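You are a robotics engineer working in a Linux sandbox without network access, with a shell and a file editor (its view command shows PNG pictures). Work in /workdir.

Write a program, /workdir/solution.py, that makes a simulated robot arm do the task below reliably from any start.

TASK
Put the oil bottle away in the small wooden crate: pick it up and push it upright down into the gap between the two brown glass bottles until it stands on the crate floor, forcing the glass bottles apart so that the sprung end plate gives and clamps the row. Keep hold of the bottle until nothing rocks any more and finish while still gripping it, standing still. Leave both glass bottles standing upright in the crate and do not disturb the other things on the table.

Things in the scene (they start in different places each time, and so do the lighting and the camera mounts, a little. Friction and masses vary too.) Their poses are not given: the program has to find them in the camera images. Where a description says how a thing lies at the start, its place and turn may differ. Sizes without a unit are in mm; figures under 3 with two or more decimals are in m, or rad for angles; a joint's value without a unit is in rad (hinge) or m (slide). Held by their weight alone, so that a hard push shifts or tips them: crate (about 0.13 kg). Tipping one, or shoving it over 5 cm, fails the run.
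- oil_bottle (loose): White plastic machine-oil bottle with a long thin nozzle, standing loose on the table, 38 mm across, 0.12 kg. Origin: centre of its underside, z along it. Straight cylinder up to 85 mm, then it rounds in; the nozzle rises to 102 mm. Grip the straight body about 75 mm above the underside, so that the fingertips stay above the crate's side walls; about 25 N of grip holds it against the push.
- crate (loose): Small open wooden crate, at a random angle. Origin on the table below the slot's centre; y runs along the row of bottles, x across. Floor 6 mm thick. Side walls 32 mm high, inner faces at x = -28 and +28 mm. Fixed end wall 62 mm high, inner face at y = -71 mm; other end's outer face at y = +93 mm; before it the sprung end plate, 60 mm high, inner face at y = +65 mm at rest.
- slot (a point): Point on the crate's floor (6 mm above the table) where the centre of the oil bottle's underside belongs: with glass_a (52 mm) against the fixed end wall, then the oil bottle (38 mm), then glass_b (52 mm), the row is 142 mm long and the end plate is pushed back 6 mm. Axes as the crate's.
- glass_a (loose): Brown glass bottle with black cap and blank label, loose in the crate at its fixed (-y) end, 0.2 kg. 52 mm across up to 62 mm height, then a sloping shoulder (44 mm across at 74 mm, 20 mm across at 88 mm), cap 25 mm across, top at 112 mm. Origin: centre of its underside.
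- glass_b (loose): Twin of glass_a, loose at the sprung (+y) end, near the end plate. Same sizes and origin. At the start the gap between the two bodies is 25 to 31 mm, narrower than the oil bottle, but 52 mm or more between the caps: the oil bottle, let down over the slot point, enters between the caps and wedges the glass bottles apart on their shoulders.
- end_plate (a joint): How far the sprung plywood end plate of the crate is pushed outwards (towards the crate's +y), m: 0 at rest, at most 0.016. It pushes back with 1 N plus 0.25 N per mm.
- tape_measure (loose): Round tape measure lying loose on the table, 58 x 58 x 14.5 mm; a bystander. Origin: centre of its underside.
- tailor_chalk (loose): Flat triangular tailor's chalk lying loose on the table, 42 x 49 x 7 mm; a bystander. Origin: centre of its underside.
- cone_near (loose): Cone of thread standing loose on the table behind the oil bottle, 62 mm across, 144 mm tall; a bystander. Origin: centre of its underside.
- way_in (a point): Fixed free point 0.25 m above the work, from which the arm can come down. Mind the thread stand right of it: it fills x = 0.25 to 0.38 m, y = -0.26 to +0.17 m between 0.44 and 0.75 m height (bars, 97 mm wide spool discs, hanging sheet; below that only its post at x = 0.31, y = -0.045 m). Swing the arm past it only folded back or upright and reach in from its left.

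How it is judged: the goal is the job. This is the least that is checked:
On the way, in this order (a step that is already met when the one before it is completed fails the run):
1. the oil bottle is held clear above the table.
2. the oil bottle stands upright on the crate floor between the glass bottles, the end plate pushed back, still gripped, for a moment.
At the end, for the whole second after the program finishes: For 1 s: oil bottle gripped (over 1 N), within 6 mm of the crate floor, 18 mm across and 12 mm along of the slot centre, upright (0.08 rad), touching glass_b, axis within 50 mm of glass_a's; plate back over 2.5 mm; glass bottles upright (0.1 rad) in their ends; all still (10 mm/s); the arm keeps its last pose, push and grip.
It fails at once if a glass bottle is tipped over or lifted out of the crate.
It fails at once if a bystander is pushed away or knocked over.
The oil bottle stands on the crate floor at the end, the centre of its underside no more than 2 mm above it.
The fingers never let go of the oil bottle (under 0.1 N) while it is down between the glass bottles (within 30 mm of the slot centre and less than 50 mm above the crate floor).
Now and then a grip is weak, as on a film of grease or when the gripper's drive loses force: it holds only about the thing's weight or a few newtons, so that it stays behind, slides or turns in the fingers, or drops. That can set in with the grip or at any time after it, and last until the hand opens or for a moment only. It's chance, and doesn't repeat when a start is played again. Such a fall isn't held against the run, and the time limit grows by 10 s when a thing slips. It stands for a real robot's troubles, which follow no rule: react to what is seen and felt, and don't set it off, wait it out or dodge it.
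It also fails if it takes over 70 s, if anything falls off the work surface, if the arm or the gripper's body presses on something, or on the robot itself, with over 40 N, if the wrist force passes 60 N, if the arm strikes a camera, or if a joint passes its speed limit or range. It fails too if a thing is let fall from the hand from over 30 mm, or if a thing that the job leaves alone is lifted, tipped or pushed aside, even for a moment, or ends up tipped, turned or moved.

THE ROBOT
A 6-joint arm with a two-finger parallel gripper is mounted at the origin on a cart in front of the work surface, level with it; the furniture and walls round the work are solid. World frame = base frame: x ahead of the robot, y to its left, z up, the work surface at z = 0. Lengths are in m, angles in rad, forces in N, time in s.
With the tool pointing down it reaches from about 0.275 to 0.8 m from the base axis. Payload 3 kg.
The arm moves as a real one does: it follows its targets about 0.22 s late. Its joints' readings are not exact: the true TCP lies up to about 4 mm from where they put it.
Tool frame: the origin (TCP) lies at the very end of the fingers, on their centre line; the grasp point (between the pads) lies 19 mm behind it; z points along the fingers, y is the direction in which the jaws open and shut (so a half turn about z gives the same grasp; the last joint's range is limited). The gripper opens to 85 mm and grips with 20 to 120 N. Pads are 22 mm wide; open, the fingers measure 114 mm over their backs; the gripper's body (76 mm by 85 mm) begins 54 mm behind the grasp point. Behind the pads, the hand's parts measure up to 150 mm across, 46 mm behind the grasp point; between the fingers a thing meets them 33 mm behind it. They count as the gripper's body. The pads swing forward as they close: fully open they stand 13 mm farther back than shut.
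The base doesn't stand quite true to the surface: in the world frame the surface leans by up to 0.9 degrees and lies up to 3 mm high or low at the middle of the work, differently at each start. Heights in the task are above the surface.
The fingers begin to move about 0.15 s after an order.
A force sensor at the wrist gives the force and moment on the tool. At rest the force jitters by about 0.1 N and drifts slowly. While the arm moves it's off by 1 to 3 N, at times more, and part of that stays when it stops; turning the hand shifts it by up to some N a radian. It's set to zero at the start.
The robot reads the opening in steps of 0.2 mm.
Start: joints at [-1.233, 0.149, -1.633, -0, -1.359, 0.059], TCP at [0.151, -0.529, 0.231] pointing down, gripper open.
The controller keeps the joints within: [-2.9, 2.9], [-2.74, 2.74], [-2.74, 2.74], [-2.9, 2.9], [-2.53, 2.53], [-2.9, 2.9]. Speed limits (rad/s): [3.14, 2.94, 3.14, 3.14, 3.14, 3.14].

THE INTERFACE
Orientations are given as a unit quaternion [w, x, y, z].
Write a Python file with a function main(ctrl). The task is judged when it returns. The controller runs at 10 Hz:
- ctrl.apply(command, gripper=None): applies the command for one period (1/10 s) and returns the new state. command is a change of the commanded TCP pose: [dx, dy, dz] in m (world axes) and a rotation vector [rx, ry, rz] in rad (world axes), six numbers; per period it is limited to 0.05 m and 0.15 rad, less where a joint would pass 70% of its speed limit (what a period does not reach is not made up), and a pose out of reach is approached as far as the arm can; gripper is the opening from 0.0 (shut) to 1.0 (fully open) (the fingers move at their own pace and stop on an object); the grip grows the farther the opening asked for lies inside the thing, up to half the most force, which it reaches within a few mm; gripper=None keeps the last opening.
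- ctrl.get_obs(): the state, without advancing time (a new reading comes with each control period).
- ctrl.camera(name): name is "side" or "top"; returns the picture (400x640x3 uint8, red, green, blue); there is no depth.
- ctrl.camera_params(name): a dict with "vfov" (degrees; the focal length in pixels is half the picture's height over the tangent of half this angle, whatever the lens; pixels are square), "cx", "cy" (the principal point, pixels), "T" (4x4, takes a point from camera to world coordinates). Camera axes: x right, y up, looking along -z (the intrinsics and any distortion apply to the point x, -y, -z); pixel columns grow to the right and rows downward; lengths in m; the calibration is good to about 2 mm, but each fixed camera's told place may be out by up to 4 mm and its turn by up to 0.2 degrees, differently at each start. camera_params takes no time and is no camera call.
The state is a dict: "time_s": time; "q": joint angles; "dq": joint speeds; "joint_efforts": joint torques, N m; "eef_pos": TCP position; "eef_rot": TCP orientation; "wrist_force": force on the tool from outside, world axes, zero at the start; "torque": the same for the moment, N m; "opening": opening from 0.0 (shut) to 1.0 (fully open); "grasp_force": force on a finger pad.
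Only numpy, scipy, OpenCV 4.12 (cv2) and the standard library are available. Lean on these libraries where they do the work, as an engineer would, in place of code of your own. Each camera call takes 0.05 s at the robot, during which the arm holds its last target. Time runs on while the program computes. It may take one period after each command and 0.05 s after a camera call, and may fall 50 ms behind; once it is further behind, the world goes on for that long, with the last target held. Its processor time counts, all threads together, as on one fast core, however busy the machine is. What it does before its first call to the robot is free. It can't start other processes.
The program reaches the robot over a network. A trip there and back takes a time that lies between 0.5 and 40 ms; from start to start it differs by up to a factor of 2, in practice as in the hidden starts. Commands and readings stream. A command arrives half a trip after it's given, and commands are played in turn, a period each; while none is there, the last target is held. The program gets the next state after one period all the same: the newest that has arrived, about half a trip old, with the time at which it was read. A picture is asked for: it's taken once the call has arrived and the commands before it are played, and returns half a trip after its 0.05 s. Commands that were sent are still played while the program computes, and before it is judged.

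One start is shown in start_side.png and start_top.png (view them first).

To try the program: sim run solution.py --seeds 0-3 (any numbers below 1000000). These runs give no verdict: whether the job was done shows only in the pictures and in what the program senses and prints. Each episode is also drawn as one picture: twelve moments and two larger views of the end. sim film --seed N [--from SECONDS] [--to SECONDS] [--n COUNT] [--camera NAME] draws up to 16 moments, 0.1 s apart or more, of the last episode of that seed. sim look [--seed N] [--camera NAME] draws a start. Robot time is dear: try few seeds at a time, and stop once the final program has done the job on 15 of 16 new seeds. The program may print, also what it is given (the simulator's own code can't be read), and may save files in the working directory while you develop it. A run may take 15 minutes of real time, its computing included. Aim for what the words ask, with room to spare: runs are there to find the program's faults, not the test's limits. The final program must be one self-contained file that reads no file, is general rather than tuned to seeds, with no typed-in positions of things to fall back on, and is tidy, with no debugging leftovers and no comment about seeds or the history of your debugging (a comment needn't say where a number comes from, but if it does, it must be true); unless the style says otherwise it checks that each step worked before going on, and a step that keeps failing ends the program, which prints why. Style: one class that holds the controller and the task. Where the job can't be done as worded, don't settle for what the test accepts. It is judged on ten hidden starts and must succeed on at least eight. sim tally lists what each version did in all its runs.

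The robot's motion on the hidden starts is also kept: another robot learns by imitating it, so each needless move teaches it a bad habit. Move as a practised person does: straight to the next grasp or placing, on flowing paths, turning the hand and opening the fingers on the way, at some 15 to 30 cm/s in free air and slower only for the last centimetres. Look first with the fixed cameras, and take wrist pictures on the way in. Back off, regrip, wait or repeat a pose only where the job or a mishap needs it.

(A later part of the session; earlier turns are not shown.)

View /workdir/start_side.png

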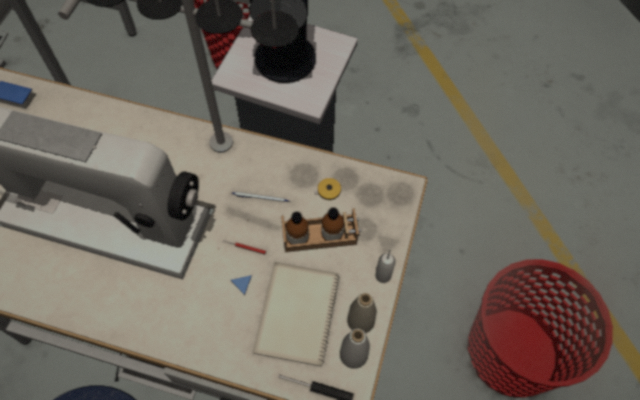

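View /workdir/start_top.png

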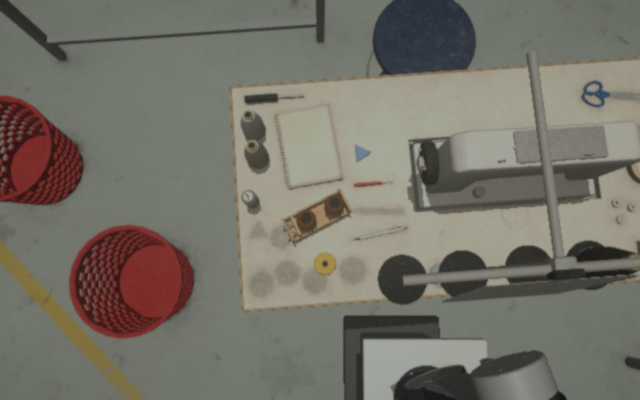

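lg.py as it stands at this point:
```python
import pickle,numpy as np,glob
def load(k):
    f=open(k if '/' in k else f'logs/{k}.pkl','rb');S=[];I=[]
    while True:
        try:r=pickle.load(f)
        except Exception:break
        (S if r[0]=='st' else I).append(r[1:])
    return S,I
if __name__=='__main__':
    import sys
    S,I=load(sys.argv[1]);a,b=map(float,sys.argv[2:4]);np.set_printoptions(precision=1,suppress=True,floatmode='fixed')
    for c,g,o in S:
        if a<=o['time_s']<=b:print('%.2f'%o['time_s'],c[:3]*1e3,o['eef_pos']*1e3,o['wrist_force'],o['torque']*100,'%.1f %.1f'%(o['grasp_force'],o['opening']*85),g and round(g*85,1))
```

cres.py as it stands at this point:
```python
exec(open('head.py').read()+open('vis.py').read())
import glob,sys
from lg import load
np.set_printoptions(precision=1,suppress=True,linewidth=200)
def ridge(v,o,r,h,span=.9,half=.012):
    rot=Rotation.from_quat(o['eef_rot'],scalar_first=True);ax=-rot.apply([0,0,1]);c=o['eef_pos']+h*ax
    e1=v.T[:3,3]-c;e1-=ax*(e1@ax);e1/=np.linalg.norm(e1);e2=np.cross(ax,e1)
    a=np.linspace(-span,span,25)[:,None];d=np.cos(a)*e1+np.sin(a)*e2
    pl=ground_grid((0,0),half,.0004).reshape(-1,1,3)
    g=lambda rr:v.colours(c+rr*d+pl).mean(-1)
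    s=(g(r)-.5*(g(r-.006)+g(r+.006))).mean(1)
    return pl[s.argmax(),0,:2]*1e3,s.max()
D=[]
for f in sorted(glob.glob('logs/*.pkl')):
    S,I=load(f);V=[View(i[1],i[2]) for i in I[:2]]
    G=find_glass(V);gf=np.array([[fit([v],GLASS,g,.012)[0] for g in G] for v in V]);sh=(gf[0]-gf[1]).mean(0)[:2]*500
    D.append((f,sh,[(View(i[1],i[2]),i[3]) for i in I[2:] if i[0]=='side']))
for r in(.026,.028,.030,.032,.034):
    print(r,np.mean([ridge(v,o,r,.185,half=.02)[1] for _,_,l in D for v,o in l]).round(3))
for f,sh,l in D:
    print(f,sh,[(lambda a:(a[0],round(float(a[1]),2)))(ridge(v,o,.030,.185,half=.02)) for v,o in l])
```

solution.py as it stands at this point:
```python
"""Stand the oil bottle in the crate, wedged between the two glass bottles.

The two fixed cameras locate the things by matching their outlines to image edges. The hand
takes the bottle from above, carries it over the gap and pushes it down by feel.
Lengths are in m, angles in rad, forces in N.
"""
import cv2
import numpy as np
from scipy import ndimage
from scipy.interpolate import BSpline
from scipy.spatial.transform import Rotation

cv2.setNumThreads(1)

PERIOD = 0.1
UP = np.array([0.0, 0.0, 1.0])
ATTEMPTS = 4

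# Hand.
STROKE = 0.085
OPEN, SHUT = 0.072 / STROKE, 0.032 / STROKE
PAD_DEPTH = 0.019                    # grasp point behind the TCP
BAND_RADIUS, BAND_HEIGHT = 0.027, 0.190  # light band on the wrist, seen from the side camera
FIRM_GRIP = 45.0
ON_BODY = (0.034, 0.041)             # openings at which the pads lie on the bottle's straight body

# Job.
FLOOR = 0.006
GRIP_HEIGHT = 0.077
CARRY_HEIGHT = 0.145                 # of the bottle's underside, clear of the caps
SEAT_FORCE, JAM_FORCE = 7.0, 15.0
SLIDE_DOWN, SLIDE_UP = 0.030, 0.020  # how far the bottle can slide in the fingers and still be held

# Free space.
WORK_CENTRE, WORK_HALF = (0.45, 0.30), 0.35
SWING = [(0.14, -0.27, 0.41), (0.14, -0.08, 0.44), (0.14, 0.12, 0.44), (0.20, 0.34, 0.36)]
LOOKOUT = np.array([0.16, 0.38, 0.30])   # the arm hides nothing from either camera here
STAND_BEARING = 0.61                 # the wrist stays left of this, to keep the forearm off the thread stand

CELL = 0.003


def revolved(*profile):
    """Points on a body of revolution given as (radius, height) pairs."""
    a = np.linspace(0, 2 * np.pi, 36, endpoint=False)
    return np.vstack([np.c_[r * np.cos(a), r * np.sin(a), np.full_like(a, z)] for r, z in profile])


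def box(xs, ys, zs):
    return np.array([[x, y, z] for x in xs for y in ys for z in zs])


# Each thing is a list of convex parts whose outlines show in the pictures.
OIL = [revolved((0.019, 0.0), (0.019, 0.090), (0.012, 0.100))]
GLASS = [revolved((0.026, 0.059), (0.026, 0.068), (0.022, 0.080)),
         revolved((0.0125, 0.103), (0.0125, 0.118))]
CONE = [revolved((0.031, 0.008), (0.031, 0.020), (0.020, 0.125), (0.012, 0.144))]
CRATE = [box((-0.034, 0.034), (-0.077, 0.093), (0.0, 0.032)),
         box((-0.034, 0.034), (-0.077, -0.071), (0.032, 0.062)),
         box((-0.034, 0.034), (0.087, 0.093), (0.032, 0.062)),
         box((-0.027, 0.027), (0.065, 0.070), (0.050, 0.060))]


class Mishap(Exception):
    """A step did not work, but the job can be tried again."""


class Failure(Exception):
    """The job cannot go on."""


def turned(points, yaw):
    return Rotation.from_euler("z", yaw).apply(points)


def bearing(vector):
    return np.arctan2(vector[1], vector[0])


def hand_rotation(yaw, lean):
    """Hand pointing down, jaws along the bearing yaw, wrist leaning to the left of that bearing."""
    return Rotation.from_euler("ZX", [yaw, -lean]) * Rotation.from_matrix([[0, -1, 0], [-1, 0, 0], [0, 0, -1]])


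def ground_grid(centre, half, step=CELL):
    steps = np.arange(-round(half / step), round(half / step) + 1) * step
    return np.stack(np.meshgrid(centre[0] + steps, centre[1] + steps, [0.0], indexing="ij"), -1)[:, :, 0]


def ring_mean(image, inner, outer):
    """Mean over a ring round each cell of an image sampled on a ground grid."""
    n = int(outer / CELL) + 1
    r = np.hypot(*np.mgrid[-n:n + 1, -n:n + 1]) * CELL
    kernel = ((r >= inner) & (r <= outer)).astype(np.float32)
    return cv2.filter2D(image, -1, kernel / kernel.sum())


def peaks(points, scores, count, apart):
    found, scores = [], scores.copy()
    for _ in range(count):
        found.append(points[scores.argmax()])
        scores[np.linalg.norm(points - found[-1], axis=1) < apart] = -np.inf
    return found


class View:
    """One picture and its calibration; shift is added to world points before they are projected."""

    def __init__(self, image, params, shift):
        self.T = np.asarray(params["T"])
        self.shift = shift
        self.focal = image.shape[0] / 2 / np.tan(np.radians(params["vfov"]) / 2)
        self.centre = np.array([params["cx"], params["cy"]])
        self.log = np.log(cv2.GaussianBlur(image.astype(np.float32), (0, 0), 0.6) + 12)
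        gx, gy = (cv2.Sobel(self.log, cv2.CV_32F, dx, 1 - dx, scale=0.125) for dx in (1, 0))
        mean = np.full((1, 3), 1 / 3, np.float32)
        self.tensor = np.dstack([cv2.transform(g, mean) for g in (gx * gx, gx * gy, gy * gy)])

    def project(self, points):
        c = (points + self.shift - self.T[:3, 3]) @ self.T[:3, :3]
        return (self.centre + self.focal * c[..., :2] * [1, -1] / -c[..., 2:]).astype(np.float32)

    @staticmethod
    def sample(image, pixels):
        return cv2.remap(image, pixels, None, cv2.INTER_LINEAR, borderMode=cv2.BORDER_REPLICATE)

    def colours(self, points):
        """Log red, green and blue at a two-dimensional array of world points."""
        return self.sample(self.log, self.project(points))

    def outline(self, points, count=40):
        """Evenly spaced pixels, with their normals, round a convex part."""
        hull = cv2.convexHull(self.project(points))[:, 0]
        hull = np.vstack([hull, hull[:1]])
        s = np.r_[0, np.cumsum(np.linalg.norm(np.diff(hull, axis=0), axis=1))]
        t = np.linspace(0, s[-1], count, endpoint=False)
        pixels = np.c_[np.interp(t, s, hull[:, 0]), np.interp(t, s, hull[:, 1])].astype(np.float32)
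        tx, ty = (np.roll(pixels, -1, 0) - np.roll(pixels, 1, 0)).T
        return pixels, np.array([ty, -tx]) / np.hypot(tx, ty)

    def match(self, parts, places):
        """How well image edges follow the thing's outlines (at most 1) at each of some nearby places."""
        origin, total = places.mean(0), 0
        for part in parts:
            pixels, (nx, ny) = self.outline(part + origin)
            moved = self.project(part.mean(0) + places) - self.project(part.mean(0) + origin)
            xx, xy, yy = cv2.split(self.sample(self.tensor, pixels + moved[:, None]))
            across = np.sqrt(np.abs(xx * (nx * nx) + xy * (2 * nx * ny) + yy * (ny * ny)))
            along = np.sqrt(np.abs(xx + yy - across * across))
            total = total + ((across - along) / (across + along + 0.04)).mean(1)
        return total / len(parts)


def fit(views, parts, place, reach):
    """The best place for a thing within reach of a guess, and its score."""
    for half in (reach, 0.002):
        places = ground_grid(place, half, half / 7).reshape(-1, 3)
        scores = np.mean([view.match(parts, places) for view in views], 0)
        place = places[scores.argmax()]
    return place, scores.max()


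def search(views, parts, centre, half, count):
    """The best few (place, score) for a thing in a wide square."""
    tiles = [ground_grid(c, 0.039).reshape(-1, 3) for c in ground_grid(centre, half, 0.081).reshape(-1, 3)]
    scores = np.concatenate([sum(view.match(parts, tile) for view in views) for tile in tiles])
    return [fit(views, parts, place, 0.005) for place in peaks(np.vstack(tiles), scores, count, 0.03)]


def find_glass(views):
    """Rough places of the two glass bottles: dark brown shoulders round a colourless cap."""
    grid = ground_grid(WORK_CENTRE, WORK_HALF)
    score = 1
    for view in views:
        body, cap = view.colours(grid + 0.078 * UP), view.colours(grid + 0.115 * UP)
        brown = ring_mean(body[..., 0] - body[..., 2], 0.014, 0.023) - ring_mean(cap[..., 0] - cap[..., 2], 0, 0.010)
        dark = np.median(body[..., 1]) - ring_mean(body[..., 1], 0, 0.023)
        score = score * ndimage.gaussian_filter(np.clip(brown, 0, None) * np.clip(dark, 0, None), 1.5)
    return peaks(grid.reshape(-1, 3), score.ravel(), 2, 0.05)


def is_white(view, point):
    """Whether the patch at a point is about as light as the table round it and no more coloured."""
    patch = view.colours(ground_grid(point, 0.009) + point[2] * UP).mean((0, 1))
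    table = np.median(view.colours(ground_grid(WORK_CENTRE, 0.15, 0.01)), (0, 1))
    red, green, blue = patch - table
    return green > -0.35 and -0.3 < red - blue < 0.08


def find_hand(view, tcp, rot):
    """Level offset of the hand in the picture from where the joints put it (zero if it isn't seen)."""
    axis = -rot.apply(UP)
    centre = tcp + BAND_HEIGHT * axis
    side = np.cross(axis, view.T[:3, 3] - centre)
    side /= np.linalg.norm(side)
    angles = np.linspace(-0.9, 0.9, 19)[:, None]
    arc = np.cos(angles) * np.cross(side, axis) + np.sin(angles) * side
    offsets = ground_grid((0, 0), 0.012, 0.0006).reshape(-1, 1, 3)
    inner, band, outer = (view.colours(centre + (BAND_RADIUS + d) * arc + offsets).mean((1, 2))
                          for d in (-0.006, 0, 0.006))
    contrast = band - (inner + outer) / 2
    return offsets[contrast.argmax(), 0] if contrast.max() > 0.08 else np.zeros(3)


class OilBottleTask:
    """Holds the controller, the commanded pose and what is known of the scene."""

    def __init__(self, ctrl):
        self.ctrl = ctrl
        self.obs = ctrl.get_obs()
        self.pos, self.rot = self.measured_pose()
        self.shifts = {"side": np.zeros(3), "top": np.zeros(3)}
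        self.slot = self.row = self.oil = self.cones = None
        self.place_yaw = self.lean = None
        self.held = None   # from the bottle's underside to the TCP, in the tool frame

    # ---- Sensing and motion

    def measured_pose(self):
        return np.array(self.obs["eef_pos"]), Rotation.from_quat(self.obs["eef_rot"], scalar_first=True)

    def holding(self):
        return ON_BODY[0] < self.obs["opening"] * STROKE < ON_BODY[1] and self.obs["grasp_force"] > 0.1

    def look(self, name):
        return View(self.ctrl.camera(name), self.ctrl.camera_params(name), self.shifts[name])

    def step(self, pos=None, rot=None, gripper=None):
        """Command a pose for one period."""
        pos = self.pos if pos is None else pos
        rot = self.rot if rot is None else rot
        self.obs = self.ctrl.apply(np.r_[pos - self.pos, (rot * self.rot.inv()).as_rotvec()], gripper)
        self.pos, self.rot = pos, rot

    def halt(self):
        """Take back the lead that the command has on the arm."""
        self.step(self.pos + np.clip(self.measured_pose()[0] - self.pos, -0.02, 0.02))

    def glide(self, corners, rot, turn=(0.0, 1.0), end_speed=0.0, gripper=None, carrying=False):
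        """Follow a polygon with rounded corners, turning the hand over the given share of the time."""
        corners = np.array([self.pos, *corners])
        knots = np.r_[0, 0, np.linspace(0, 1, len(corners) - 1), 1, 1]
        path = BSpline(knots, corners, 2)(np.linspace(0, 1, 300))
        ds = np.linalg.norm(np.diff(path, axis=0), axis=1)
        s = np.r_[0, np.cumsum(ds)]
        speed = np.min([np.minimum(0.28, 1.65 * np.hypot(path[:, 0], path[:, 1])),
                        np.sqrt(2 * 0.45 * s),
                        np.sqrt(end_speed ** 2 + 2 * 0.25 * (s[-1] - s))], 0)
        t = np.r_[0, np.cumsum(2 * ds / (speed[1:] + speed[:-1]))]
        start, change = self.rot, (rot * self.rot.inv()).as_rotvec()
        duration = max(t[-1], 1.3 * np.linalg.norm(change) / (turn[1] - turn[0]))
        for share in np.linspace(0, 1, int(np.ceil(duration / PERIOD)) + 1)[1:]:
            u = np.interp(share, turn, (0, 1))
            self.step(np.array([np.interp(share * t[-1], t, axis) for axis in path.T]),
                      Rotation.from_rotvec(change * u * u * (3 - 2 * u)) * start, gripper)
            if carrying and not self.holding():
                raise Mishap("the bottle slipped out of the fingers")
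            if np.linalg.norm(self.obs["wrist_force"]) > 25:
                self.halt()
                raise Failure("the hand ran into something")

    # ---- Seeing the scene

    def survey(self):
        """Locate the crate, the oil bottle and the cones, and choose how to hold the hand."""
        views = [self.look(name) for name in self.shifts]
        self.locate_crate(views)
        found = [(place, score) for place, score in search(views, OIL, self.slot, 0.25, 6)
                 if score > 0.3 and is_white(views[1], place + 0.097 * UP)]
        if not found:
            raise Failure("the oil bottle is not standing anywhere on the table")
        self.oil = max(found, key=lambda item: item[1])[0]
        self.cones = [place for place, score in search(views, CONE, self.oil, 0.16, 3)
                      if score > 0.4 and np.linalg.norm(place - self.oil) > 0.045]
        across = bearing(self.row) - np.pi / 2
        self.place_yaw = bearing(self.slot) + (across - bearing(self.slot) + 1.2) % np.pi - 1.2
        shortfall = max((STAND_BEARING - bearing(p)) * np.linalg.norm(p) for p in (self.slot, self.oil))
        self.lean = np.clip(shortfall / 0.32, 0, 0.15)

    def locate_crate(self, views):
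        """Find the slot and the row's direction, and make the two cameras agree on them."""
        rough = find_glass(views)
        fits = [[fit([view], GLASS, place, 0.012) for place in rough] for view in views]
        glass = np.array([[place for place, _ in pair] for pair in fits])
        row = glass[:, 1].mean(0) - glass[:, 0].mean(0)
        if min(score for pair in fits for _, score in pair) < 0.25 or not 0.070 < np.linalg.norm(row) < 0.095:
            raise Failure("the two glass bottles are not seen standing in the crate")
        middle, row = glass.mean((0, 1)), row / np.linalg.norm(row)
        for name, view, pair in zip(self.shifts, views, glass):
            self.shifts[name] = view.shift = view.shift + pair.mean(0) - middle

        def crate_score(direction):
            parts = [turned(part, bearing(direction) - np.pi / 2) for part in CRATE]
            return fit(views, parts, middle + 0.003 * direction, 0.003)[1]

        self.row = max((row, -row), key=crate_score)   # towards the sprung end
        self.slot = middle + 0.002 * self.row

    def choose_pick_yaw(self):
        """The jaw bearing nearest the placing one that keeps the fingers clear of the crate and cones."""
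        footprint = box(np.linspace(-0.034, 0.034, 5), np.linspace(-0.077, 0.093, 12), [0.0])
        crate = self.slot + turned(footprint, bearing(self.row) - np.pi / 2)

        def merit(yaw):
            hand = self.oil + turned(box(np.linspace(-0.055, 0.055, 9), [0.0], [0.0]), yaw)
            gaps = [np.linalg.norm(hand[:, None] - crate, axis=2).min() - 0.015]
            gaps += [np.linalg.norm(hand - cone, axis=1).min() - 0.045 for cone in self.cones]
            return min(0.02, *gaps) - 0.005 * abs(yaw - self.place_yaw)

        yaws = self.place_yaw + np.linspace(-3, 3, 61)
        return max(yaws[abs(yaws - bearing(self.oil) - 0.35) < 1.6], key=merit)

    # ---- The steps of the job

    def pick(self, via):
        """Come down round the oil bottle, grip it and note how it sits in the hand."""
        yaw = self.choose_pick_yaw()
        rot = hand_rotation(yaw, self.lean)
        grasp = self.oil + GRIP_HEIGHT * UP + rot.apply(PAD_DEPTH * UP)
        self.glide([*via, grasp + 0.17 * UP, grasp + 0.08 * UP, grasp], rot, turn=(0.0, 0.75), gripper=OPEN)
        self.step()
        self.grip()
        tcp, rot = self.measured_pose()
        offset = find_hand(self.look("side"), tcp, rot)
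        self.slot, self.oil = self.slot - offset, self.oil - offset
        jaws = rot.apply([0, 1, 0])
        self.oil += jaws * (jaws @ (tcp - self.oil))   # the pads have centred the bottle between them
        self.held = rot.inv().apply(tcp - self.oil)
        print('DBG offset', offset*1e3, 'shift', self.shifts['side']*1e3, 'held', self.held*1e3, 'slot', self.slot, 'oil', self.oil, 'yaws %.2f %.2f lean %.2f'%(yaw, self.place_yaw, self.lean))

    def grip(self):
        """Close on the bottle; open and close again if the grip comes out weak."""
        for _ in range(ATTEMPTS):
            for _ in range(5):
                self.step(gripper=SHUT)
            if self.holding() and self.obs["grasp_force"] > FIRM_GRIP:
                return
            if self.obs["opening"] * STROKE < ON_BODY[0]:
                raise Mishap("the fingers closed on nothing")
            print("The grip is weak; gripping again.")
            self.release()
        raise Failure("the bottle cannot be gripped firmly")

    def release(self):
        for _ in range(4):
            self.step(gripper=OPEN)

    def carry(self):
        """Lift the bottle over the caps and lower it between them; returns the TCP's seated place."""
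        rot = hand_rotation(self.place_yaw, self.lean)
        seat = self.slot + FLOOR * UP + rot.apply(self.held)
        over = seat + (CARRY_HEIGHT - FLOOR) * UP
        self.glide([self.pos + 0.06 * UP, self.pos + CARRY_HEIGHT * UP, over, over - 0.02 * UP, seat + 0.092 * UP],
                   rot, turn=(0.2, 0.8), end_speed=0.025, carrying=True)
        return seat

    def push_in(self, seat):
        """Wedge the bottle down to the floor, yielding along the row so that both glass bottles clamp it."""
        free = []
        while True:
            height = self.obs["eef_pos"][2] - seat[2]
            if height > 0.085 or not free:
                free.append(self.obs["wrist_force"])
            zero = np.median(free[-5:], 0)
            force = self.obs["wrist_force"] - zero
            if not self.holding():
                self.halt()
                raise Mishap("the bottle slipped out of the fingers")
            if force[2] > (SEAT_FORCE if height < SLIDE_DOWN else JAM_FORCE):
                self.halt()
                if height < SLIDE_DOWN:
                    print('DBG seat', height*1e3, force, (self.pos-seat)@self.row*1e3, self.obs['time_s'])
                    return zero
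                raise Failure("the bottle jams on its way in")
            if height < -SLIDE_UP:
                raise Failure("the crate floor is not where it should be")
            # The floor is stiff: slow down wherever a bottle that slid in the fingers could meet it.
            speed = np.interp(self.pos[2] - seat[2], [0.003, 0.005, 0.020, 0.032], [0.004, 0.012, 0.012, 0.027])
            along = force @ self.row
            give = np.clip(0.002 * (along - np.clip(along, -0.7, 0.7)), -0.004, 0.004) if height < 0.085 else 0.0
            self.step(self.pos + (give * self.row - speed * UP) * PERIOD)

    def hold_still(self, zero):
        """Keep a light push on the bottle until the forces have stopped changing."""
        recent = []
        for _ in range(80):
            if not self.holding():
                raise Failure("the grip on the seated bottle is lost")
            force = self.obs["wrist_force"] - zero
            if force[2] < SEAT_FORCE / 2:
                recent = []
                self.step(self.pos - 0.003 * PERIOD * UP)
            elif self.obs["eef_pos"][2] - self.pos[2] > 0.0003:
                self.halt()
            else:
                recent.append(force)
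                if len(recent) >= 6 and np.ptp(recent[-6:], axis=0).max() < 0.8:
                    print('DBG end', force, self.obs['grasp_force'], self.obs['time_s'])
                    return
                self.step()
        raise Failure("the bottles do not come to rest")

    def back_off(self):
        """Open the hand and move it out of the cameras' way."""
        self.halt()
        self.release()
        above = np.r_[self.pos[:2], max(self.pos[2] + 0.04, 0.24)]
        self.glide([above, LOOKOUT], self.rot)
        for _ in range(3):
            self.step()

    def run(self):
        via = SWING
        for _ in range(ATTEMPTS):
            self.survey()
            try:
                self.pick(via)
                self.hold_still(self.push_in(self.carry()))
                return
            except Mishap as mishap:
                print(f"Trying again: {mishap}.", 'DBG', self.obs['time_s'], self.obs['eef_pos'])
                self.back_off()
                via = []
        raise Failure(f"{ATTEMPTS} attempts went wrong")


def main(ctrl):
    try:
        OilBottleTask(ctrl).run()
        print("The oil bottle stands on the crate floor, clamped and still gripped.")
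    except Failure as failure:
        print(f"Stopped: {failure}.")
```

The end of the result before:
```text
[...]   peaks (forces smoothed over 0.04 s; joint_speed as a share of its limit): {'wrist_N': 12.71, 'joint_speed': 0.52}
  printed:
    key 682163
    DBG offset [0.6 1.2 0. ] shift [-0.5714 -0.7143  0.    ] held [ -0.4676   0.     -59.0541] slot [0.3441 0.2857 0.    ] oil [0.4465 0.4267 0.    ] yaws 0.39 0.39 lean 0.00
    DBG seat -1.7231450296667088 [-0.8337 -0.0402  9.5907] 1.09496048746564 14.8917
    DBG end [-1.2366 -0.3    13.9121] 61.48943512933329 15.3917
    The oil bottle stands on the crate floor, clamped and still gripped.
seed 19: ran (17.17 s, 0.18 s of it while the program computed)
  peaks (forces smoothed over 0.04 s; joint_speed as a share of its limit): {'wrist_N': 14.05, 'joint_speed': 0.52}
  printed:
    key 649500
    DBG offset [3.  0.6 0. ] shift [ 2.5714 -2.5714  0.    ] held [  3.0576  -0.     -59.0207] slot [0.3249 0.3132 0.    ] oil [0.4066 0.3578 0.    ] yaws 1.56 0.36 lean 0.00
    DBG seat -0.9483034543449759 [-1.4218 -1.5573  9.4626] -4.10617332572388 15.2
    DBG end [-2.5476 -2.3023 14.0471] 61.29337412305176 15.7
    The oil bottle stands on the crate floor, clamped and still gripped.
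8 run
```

```bash
cd /workdir; python3 lg.py 753425 4.8 7; ls pics | tail -9; sim film --seed 17 --from 5.3 --to 6.2 --n 6
```

```text
4.83 [ 24.1   5.1 -12.5] [360.1 340.0 302.4] [ 0.7 -0.4 -0.1] [-0.1 -0.1 -0.8] 0.0 72.0 72.0
4.93 [ 23.6   5.0 -13.5] [384.2 346.3 290.9] [1.4 0.3 0.3] [-0.0 -1.1  1.0] 0.0 72.0 72.0
5.03 [ 22.8   4.8 -14.8] [408.2 352.0 278.8] [ 0.8 -0.8 -0.4] [-0.6 -0.9 -0.1] 0.0 72.0 72.0
5.13 [ 21.4   4.5 -16.9] [431.9 357.5 265.9] [-0.4 -1.8 -0.2] [-1.8 -1.0  0.3] 0.0 72.0 72.0
5.23 [ 17.9   3.8 -20.4] [455.0 362.7 251.6] [-0.1  0.5  1.1] [-1.5 -2.7  0.7] 0.0 72.0 72.0
5.33 [  7.0   1.5 -24.1] [476.5 367.5 235.3] [0.3 0.3 1.2] [ 0.5 -3.0  0.1] 0.0 72.0 72.0
5.43 [ -0.0   0.0 -23.2] [494.1 371.3 215.5] [1.4 0.8 1.6] [-0.2 -6.6  1.3] 0.0 72.0 72.0
5.53 [ -0.0   0.0 -20.7] [505.0 373.4 193.2] [ 0.9  0.6 -0.6] [-3.2 -2.8 -0.4] 0.0 72.0 72.0
5.63 [  0.0   0.0 -18.3] [512.5 376.3 174.4] [ 0.8  0.1 -0.1] [ 0.2 -1.7 -1.1] 0.0 72.0 72.0
5.73 [  0.0   0.0 -15.8] [515.1 377.1 154.3] [ 0.6  0.5 -0.3] [-0.0  0.3 -1.9] 0.0 72.0 72.0
5.83 [ -0.0  -0.0 -13.4] [515.7 377.2 135.1] [-0.4  0.7 -0.8] [-1.9 -1.4 -0.6] 0.0 72.0 72.0
5.93 [  0.0   0.0 -11.0] [516.0 377.7 117.9] [-0.1 -0.5  1.1] [-1.1  0.1 -1.0] 0.0 72.0 72.0
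6.03 [ 0.0  0.0 -8.5] [517.1 377.2 101.2] [0.6 0.8 0.4] [-1.4  0.7 -0.5] 0.0 72.0 72.0
film_29_12.png
film_29_13.png
film_29_14.png
film_29_15.png
film_29_16.png
film_29_17.png
film_29_18.png
film_29_19.png
look_1.png
picture: /workdir/pics/part_0_17.png
```

View /workdir/pics/film_29_17.png

```bash
cd /workdir; cat > off2.py <<'E'
import solution as s,pickle,numpy as np,sys,cv2
from lg import load
np.set_printoptions(precision=3,suppress=True,linewidth=200)
class C:
    def __init__(c,I):c.I={i[0]:i for i in I}
    def get_obs(c):return c.I['side'][3]
    def camera(c,n):return c.I[n][1]
    def camera_params(c,n):return c.I[n][2]
if __name__=='__main__':
    S,I=load(sys.argv[1]);c=C(I[:2]);t=s.OilBottleTask(c);t.survey();V=[t.look(n) for n in t.shifts]
    print(t.oil,t.slot,t.cones,t.choose_pick_yaw(),t.place_yaw,t.lean,s.search(V,s.OIL,t.slot,.25,6))
    r=[]
    for v,n in zip(V,t.shifts):
        u0=(v.project(np.array([.46,.36,.05]))-80).astype(int)
        im=cv2.convertScaleAbs(cv2.resize(c.camera(n)[u0[1]:u0[1]+160,u0[0]:u0[0]+160],None,fx=5,fy=5,interpolation=cv2.INTER_CUBIC),alpha=1.4)
        for p in v.outline(s.OIL[0]+t.oil)[0]:cv2.circle(im,tuple(((p-u0+.5)*5).astype(int)),1,(0,255,0),-1)
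        r.append(im)
    cv2.imwrite('a.png',np.hstack(r)[...,::-1])
E
python3 off2.py 753425
```

View /workdir/a.png

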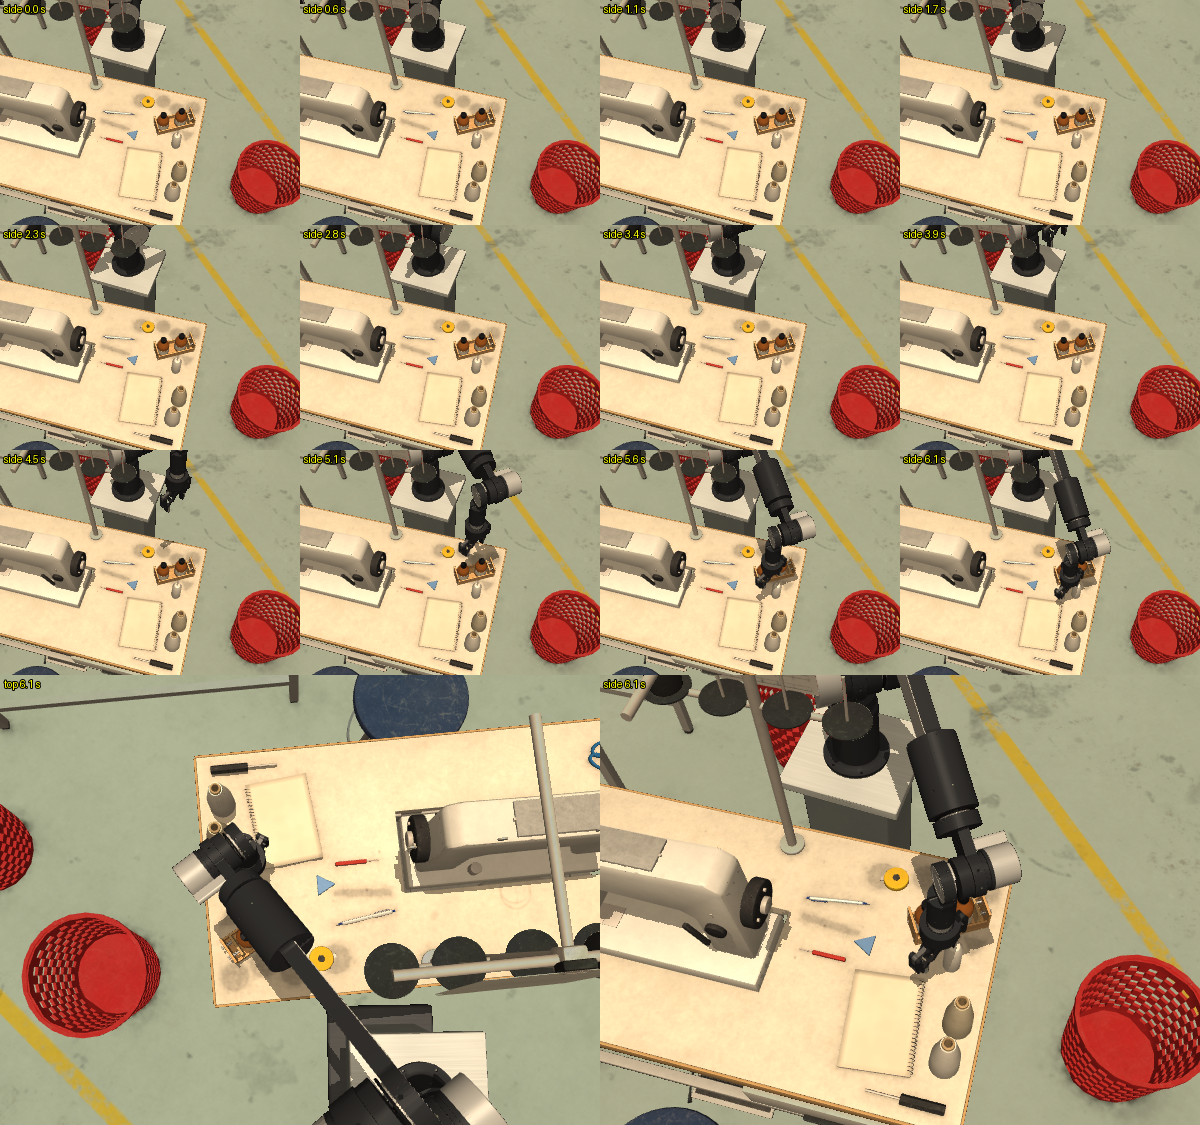

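```text
[0.483 0.4   0.   ] [0.396 0.354 0.   ] [array([0.609, 0.45 , 0.   ])] -0.5150003904284295 0.5849996095715704 0.0 [(array([0.483, 0.4  , 0.   ]), np.float32(0.539398)), (array([0.376, 0.383, 0.   ]), np.float32(0.35303792)), (array([0.414, 0.321, 0.   ]), np.float32(0.3329187)), (array([0.615, 0.459, 0.   ]), np.float32(0.28486162)), (array([0.329, 0.228, 0.   ]), np.float32(0.23807842)), (array([0.201, 0.194, 0.   ]), np.float32(0.21837467))]
```

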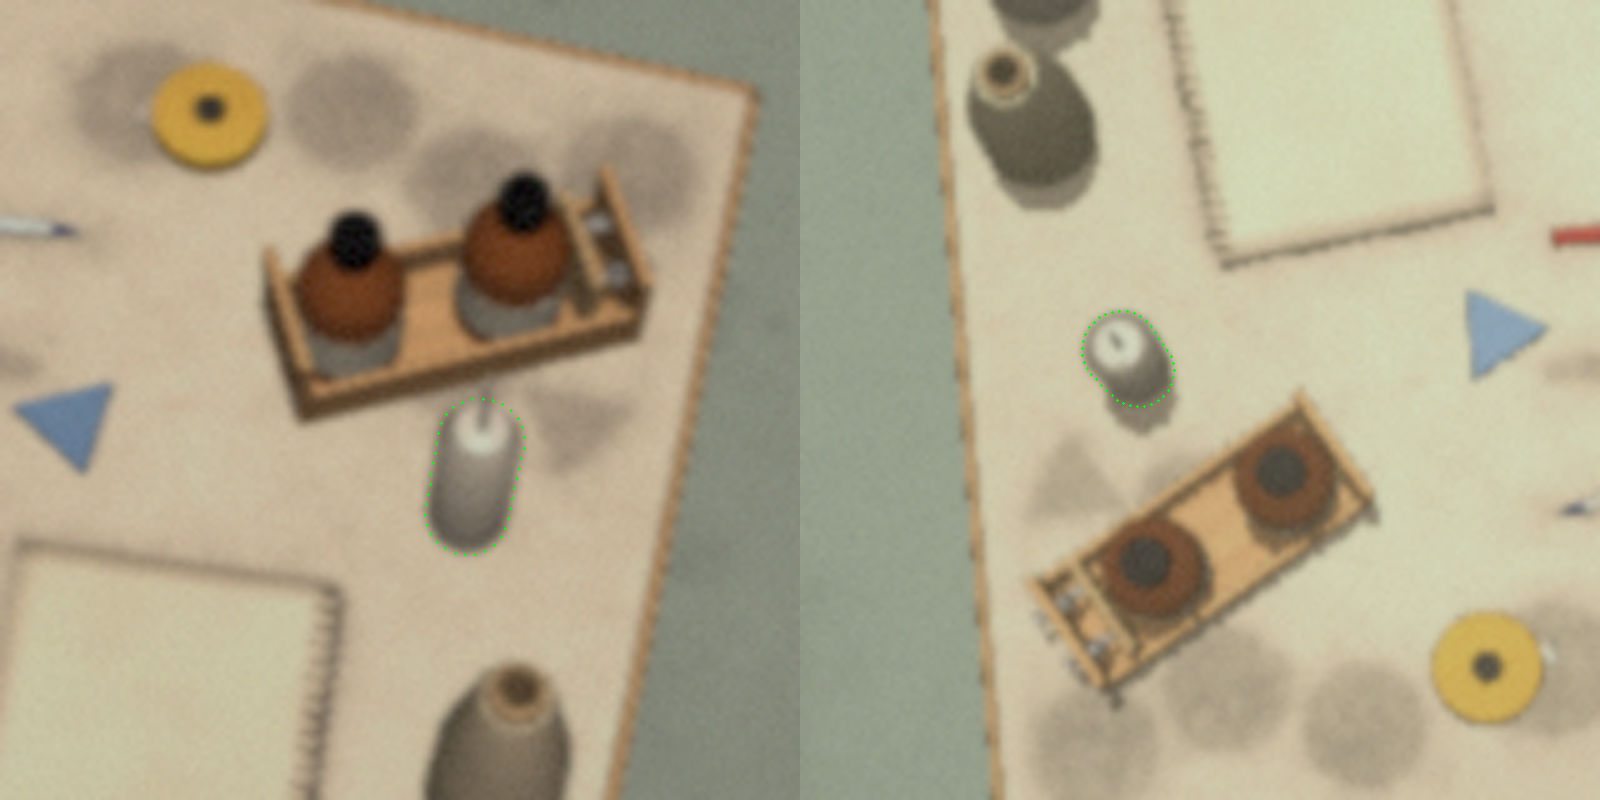

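```bash
cd /workdir; python3 - <<'E'
s=open('solution.py').read()
def rep(a,b):
    global s
    assert s.count(a)==1,a
    s=s.replace(a,b)
def between(a,b,new):
    global s
    i=s.index(a);j=s.index(b,i);s=s[:i]+new+s[j:]
rep("import cv2\n","from collections import deque\n\nimport cv2\n")
rep("FIRM_GRIP = 45.0\n","YAW_RANGE = (-0.5, 3.9)              # jaw bearing less the arm's bearing: keeps the last joint in range\nFIRM_GRIP = 45.0\n")
rep("""        self.pos, self.rot = self.measured_pose()
""","""        self.pos, self.rot = self.measured_pose()
        self.angles = np.array([self.obs["q"][0] - self.obs["q"][5] + np.pi / 2, 0.0])   # yaw and lean
        self.trail = deque([self.pos] * 7, maxlen=7)   # the latest commanded positions
""")
rep("""self.slot = self.row = self.oil = self.cones = None
        self.place_yaw = self.lean = None""","self.slot = self.row = self.oil = self.cones = None")
between("    def step(","    # ---- Seeing",'''    def step(self, pos=None, angles=None, gripper=None):
        """Command a pose for one period."""
        pos = self.pos if pos is None else pos
        self.angles = self.angles if angles is None else angles
        rot = hand_rotation(*self.angles)
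        self.obs = self.ctrl.apply(np.r_[pos - self.pos, (rot * self.rot.inv()).as_rotvec()], gripper)
        self.pos, self.rot = pos, rot
        self.trail.append(pos)

    def halt(self):
        """Take back the lead that the command has on the arm."""
        self.step(self.pos + np.clip(self.measured_pose()[0] - self.pos, -0.02, 0.02))

    def glide(self, corners, angles, turn=(0.0, 1.0), end_speed=0.0, gripper=None, carrying=False):
        """Follow a polygon with rounded corners, turning the hand over the given share of the time."""
        corners = np.array([self.pos, *corners])
        knots = np.r_[0, 0, np.linspace(0, 1, len(corners) - 1), 1, 1]
        path = BSpline(knots, corners, 2)(np.linspace(0, 1, 300))
        ds = np.linalg.norm(np.diff(path, axis=0), axis=1)
        s = np.r_[0, np.cumsum(ds)]
        speed = np.min([np.minimum(0.28, 1.65 * np.hypot(path[:, 0], path[:, 1])),
                        np.sqrt(2 * 0.45 * s),
                        np.sqrt(end_speed ** 2 + 2 * 0.25 * (s[-1] - s))], 0)
        t = np.r_[0, np.cumsum(2 * ds / (speed[1:] + speed[:-1]))]
        start, change = self.angles, angles - self.angles
        duration = max(t[-1], 1.15 * np.linalg.norm(change) / (turn[1] - turn[0]))
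        for share in np.linspace(0, 1, int(np.ceil(duration / PERIOD)) + 1)[1:]:
            u = np.interp(share, turn, (0, 1))
            self.step(np.array([np.interp(share * t[-1], t, axis) for axis in path.T]),
                      start + change * u * u * (3 - 2 * u), gripper)
            if carrying and not self.holding():
                raise Mishap("the bottle slipped out of the fingers")
            astray = np.linalg.norm(np.array(self.trail) - self.obs["eef_pos"], axis=1).min()
            self.dbg = max(getattr(self, 'dbg', 0), astray) #DBG
            if astray > 0.025 or np.linalg.norm(self.obs["wrist_force"]) > 25:
                self.halt()
                raise Failure("the arm is blocked or does not follow its path")

''')
rep(", and choose how to hold the hand.",".")
between("        across = bearing(self.row) - np.pi / 2\n        self.place_yaw","\n    def locate_crate","")
between("    def choose_pick_yaw","    # ---- The steps",'''    def plan_hand(self):
        """Yaw and lean for picking and for placing.

        The jaws lie across the row when placing. When picking they turn from that only as far as
        it takes to keep the fingers clear of the crate and the cones.
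        """
        across = bearing(self.row) - np.pi / 2
        crate = self.slot + turned(box(np.linspace(-0.034, 0.034, 5), np.linspace(-0.077, 0.093, 12), [0.0]), across)

        def merit(yaws):
            pick, place = yaws
            hand = self.oil + turned(box(np.linspace(-0.055, 0.055, 9), [0.0], [0.0]), pick)
            gaps = [np.linalg.norm(hand[:, None] - crate, axis=2).min() - 0.015]
            gaps += [np.linalg.norm(hand - cone, axis=1).min() - 0.045 for cone in self.cones]
            return min(0.015, *gaps) - 0.005 * abs(pick - place) - 0.0002 * abs(pick - self.angles[0])

        def in_range(yaws, point):
            return [yaw for yaw in yaws if YAW_RANGE[0] < yaw - bearing(point) < YAW_RANGE[1]]

        pick, place = max(((pick, place) for place in in_range(across + np.pi * np.arange(-2, 4), self.slot)
                           for pick in in_range(place + np.linspace(-2, 2, 41), self.oil)), key=merit)
        shortfall = max((STAND_BEARING - bearing(p)) * np.linalg.norm(p) for p in (self.slot, self.oil))
        lean = np.clip(shortfall / WRIST_HEIGHT, 0, 0.15) * np.sign(np.cos(place - bearing(self.slot)))
        return np.array([pick, lean]), np.array([place, lean])

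''')
rep("BAND_RADIUS, BAND_HEIGHT =","WRIST_HEIGHT = 0.32                  # wrist joint behind the TCP\nBAND_RADIUS, BAND_HEIGHT =")
rep("def pick(self, via):","def pick(self, via, angles):")
rep("""        yaw = self.choose_pick_yaw()
        rot = hand_rotation(yaw, self.lean)
        grasp = self.oil + GRIP_HEIGHT * UP + rot.apply(PAD_DEPTH * UP)
""","""        grasp = self.oil + GRIP_HEIGHT * UP + hand_rotation(*angles).apply(PAD_DEPTH * UP)
""")
rep("grasp], rot, turn","grasp], angles, turn")
rep("'yaws %.2f %.2f lean %.2f'%(yaw, self.place_yaw, self.lean))","'angles', angles, self.dbg)")
rep("def carry(self):","def carry(self, angles):")
rep("""        rot = hand_rotation(self.place_yaw, self.lean)
        seat = self.slot + FLOOR * UP + rot.apply(self.held)""","""        seat = self.slot + FLOOR * UP + hand_rotation(*angles).apply(self.held)""")
rep("                   rot, turn=(0.2, 0.8)","                   angles, turn=(0.1, 0.8)")
rep("LOOKOUT], self.rot)","LOOKOUT], self.angles)")
rep("""            try:
                self.pick(via)
                self.hold_still(self.push_in(self.carry()))""","""            pick_angles, place_angles = self.plan_hand()
            try:
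                self.pick(via, pick_angles)
                seat = self.carry(place_angles)
                self.hold_still(self.push_in(seat))""")
open('solution.py','w').write(s)
E
cat > run.sh <<'E'
cat solution.py wrap.py > dev.py; sim run dev.py --seeds $1 | grep -v drawn | sed 's/(forces smoothed.*limit)//' | grep -v printed: | tee -a runs.txt
E
cat > weak.py <<'E'
import glob,numpy as np,os
from lg import load
for f in sorted(glob.glob('logs/*.pkl'),key=os.path.getmtime):
    S,I=load(f);t=np.array([s[2]['time_s'] for s in S]);g=np.array([s[2]['grasp_force'] for s in S]);q=np.array([s[2]['q'][5] for s in S])
    if g.max()<1:continue
    i=np.argmax(g>3);w=np.where(g[i+1:]<50)[0]
    if len(w):print(f,'grip at %.1f'%t[i],'weak %.1f-%.1f'%(t[i+1+w[0]],t[i+1+w[-1]]),g[i+1+w[:6]].round(1),'end %.1f'%t[-1])
E
sh run.sh 17,20-28; python3 weak.py
```

```text
seed 17: ran (16.59 s, 0.18 s of it while the program computed)
  peaks : {'wrist_N': 16.5, 'joint_speed': 0.52}
    key 753425
    DBG offset [-0.6 -3.6  0. ] shift [ 0.3571 -3.      0.    ] held [  0.1751  -0.     -59.1524] slot [0.3971 0.358  0.    ] oil [ 0.4838  0.3996 -0.    ] angles [1.485 0.   ] 0.013114743279841082
    DBG seat -0.6869203751685149 [ 0.7438 -2.9596  8.4982] 1.526847240701529 14.6083
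    DBG end [-0.3019 -4.7141 13.3812] 61.35080489795655 15.1083
    The oil bottle stands on the crate floor, clamped and still gripped.
seed 20: ran (16.09 s, 0.19 s of it while the program computed)
  peaks : {'wrist_N': 20.53, 'joint_speed': 0.53}
    key 047691
    DBG offset [ 1.8 -5.4  0. ] shift [ 3.1429 -0.1429  0.    ] held [  1.3867  -0.     -59.1866] slot [0.3409 0.3035 0.    ] oil [ 0.4083  0.369  -0.    ] angles [1.7056 0.    ] 0.01223033864751715
    DBG seat 0.01880915727346666 [-2.9313  2.0935  9.3114] 0.6259492313491586 14.1167
    DBG end [-4.5196  2.1944 14.4589] 61.40565446577966 14.6167
    The oil bottle stands on the crate floor, clamped and still gripped.
seed 21: ran (16.1 s, 0.19 s of it while the program computed)
  peaks : {'wrist_N': 19.14, 'joint_speed': 0.52}
    key 747346
    DBG offset [ 0.6 -0.6  0. ] shift [-4.     -2.0714  0.    ] held [ -0.4221   0.     -59.1878] slot [0.4011 0.3036 0.    ] oil [0.4683 0.4233 0.    ] angles [ 2.9962 -0.    ] 0.01222982410480818
    DBG seat 1.6548808541494986 [-2.1828  2.2902  9.9478] -0.3992953286426878 14.125
    DBG end [-3.8248  1.0092 16.9243] 61.885134084150195 14.625
    The oil bottle stands on the crate floor, clamped and still gripped.
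seed 22: ran (16.39 s, 0.19 s of it while the program computed)
  peaks : {'wrist_N': 12.95, 'joint_speed': 0.62}
    key 579079
    DBG offset [-1.2 -3.6  0. ] shift [-0.0714  0.6429  0.    ] held [  9.5539   0.     -58.592 ] slot [0.4481 0.2426 0.    ] oil [ 0.4824  0.325  -0.    ] angles [2.0434 0.15  ] 0.013911340850043306
    DBG seat 0.7425722273018825 [-1.2087  0.4257  7.0229] 0.4759082375266639 14.325
    DBG end [-2.8718  1.5068  9.4374] 61.01417533059248 14.925
    The oil bottle stands on the crate floor, clamped and still gripped.
seed 23: ran (16.31 s, 0.18 s of it while the program computed)
  peaks : {'wrist_N': 15.74, 'joint_speed': 0.52}
    key 284041
    DBG offset [ 1.8 -4.2  0. ] shift [-1.5714 -0.0714  0.    ] held [  4.6259  -0.     -59.1306] slot [0.3839 0.3054 0.    ] oil [ 0.4798  0.362  -0.    ] angles [0.8872 0.    ] 0.012569224729815831
    DBG seat -0.16352556464760415 [-1.552   0.3247  9.3323] -0.46335934026989545 14.325
    DBG end [-1.7142  0.3981 12.9225] 61.40577963553369 14.825
    The oil bottle stands on the crate floor, clamped and still gripped.
seed 24: ran (17.19 s, 0.17 s of it while the program computed)
  peaks : {'wrist_N': 15.24, 'joint_speed': 0.55}
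    key 994429
    DBG offset [ 0.6 -1.2  0. ] shift [ 3.     -5.8571  0.    ] held [  5.8643   0.     -58.9234] slot [0.444  0.2914 0.    ] oil [ 0.4771  0.4568 -0.    ] angles [0.6965 0.0526] 0.013573733202860882
    DBG seat -2.3724791798631766 [-1.3716 -0.4428  8.2735] -1.2803427489962733 15.2083
    DBG end [-1.845  -0.6155 12.719 ] 61.20611454360187 15.7083
    The oil bottle stands on the crate floor, clamped and still gripped.
seed 25: ran (16.27 s, 0.2 s of it while the program computed)
  peaks : {'wrist_N': 17.99, 'joint_speed': 0.52}
    key 068956
    DBG offset [ 0.  -0.6  0. ] shift [1.0714 3.4286 0.    ] held [ -0.1577   0.     -59.1748] slot [0.4412 0.3304 0.    ] oil [0.4745 0.4332 0.    ] angles [ 2.6316 -0.    ] 0.014094688248284344
    DBG seat 0.8414755031542764 [-1.7673  1.4877  8.3383] 0.4898093938915439 14.3083
    DBG end [-2.1607  1.0055 12.2714] 61.33963683620095 14.8083
    The oil bottle stands on the crate floor, clamped and still gripped.
seed 26: ran (16.22 s, 0.19 s of it while the program computed)
  peaks : {'wrist_N': 22.15, 'joint_speed': 0.53}
    key 395738
    DBG offset [-1.2 -0.6  0. ] shift [ 4.5    -0.9286  0.    ] held [ -0.9606   0.     -59.1296] slot [0.3623 0.3179 0.    ] oil [ 0.4534  0.3475 -0.    ] angles [1.9749 0.    ] 0.012207113806549038
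    DBG seat 0.4006369481295846 [-2.538   1.0423  8.979 ] 0.014392540024679814 14.2333
    DBG end [-2.7256  1.2738 12.6146] 61.33565339609049 14.7333
    The oil bottle stands on the crate floor, clamped and still gripped.
seed 27: ran (17.02 s, 0.19 s of it while the program computed)
  peaks : {'wrist_N': 12.71, 'joint_speed': 0.55}
    key 409489
    DBG offset [ 1.8 -1.2  0. ] shift [-2.      3.2857  0.    ] held [  5.4916  -0.     -58.9064] slot [0.4293 0.2864 0.    ] oil [0.5077 0.4033 0.    ] angles [0.5777 0.0412] 0.01327587334003252
    DBG seat -1.8716194334914837 [-1.5783  0.7571  9.5952] -1.8862755396228625 15.025
    DBG end [-2.1713  0.6511 13.9748] 61.53363591377001 15.525
    The oil bottle stands on the crate floor, clamped and still gripped.
seed 28: ran (24.12 s, 0.38 s of it while the program computed)
  peaks : {'wrist_N': 17.98, 'joint_speed': 0.54}
    key 438120
    DBG offset [1.8 1.2 0. ] shift [ 0.5714 -0.4286  0.    ] held [  4.2501  -0.     -59.0214] slot [0.382  0.3103 0.    ] oil [0.4766 0.3231 0.    ] angles [1.3096 0.0289] 0.014001367516293153
    Trying again: the bottle slipped out of the fingers. DBG 7.6417 [0.4763 0.3199 0.0978]
    DBG offset [1.2 1.2 0. ] shift [ 0.7857 -0.3571  0.    ] held [  2.8604   0.     -58.9423] slot [0.3829 0.3103 0.    ] oil [0.4749 0.3233 0.    ] angles [1.409  0.0249] 0.014567084020805601
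    DBG seat -0.6214223138832631 [-1.2267 -1.376   9.7128] -0.24299551672913194 22.125
    DBG end [-1.7466 -1.5992 14.8087] 61.48480678733904 22.625
    The oil bottle stands on the crate floor, clamped and still gripped.
10 run
logs/438120.pkl grip at 6.8 weak 7.1-14.2 [2.6 2.2 2.  1.5 1.8 0. ] end 22.6
```

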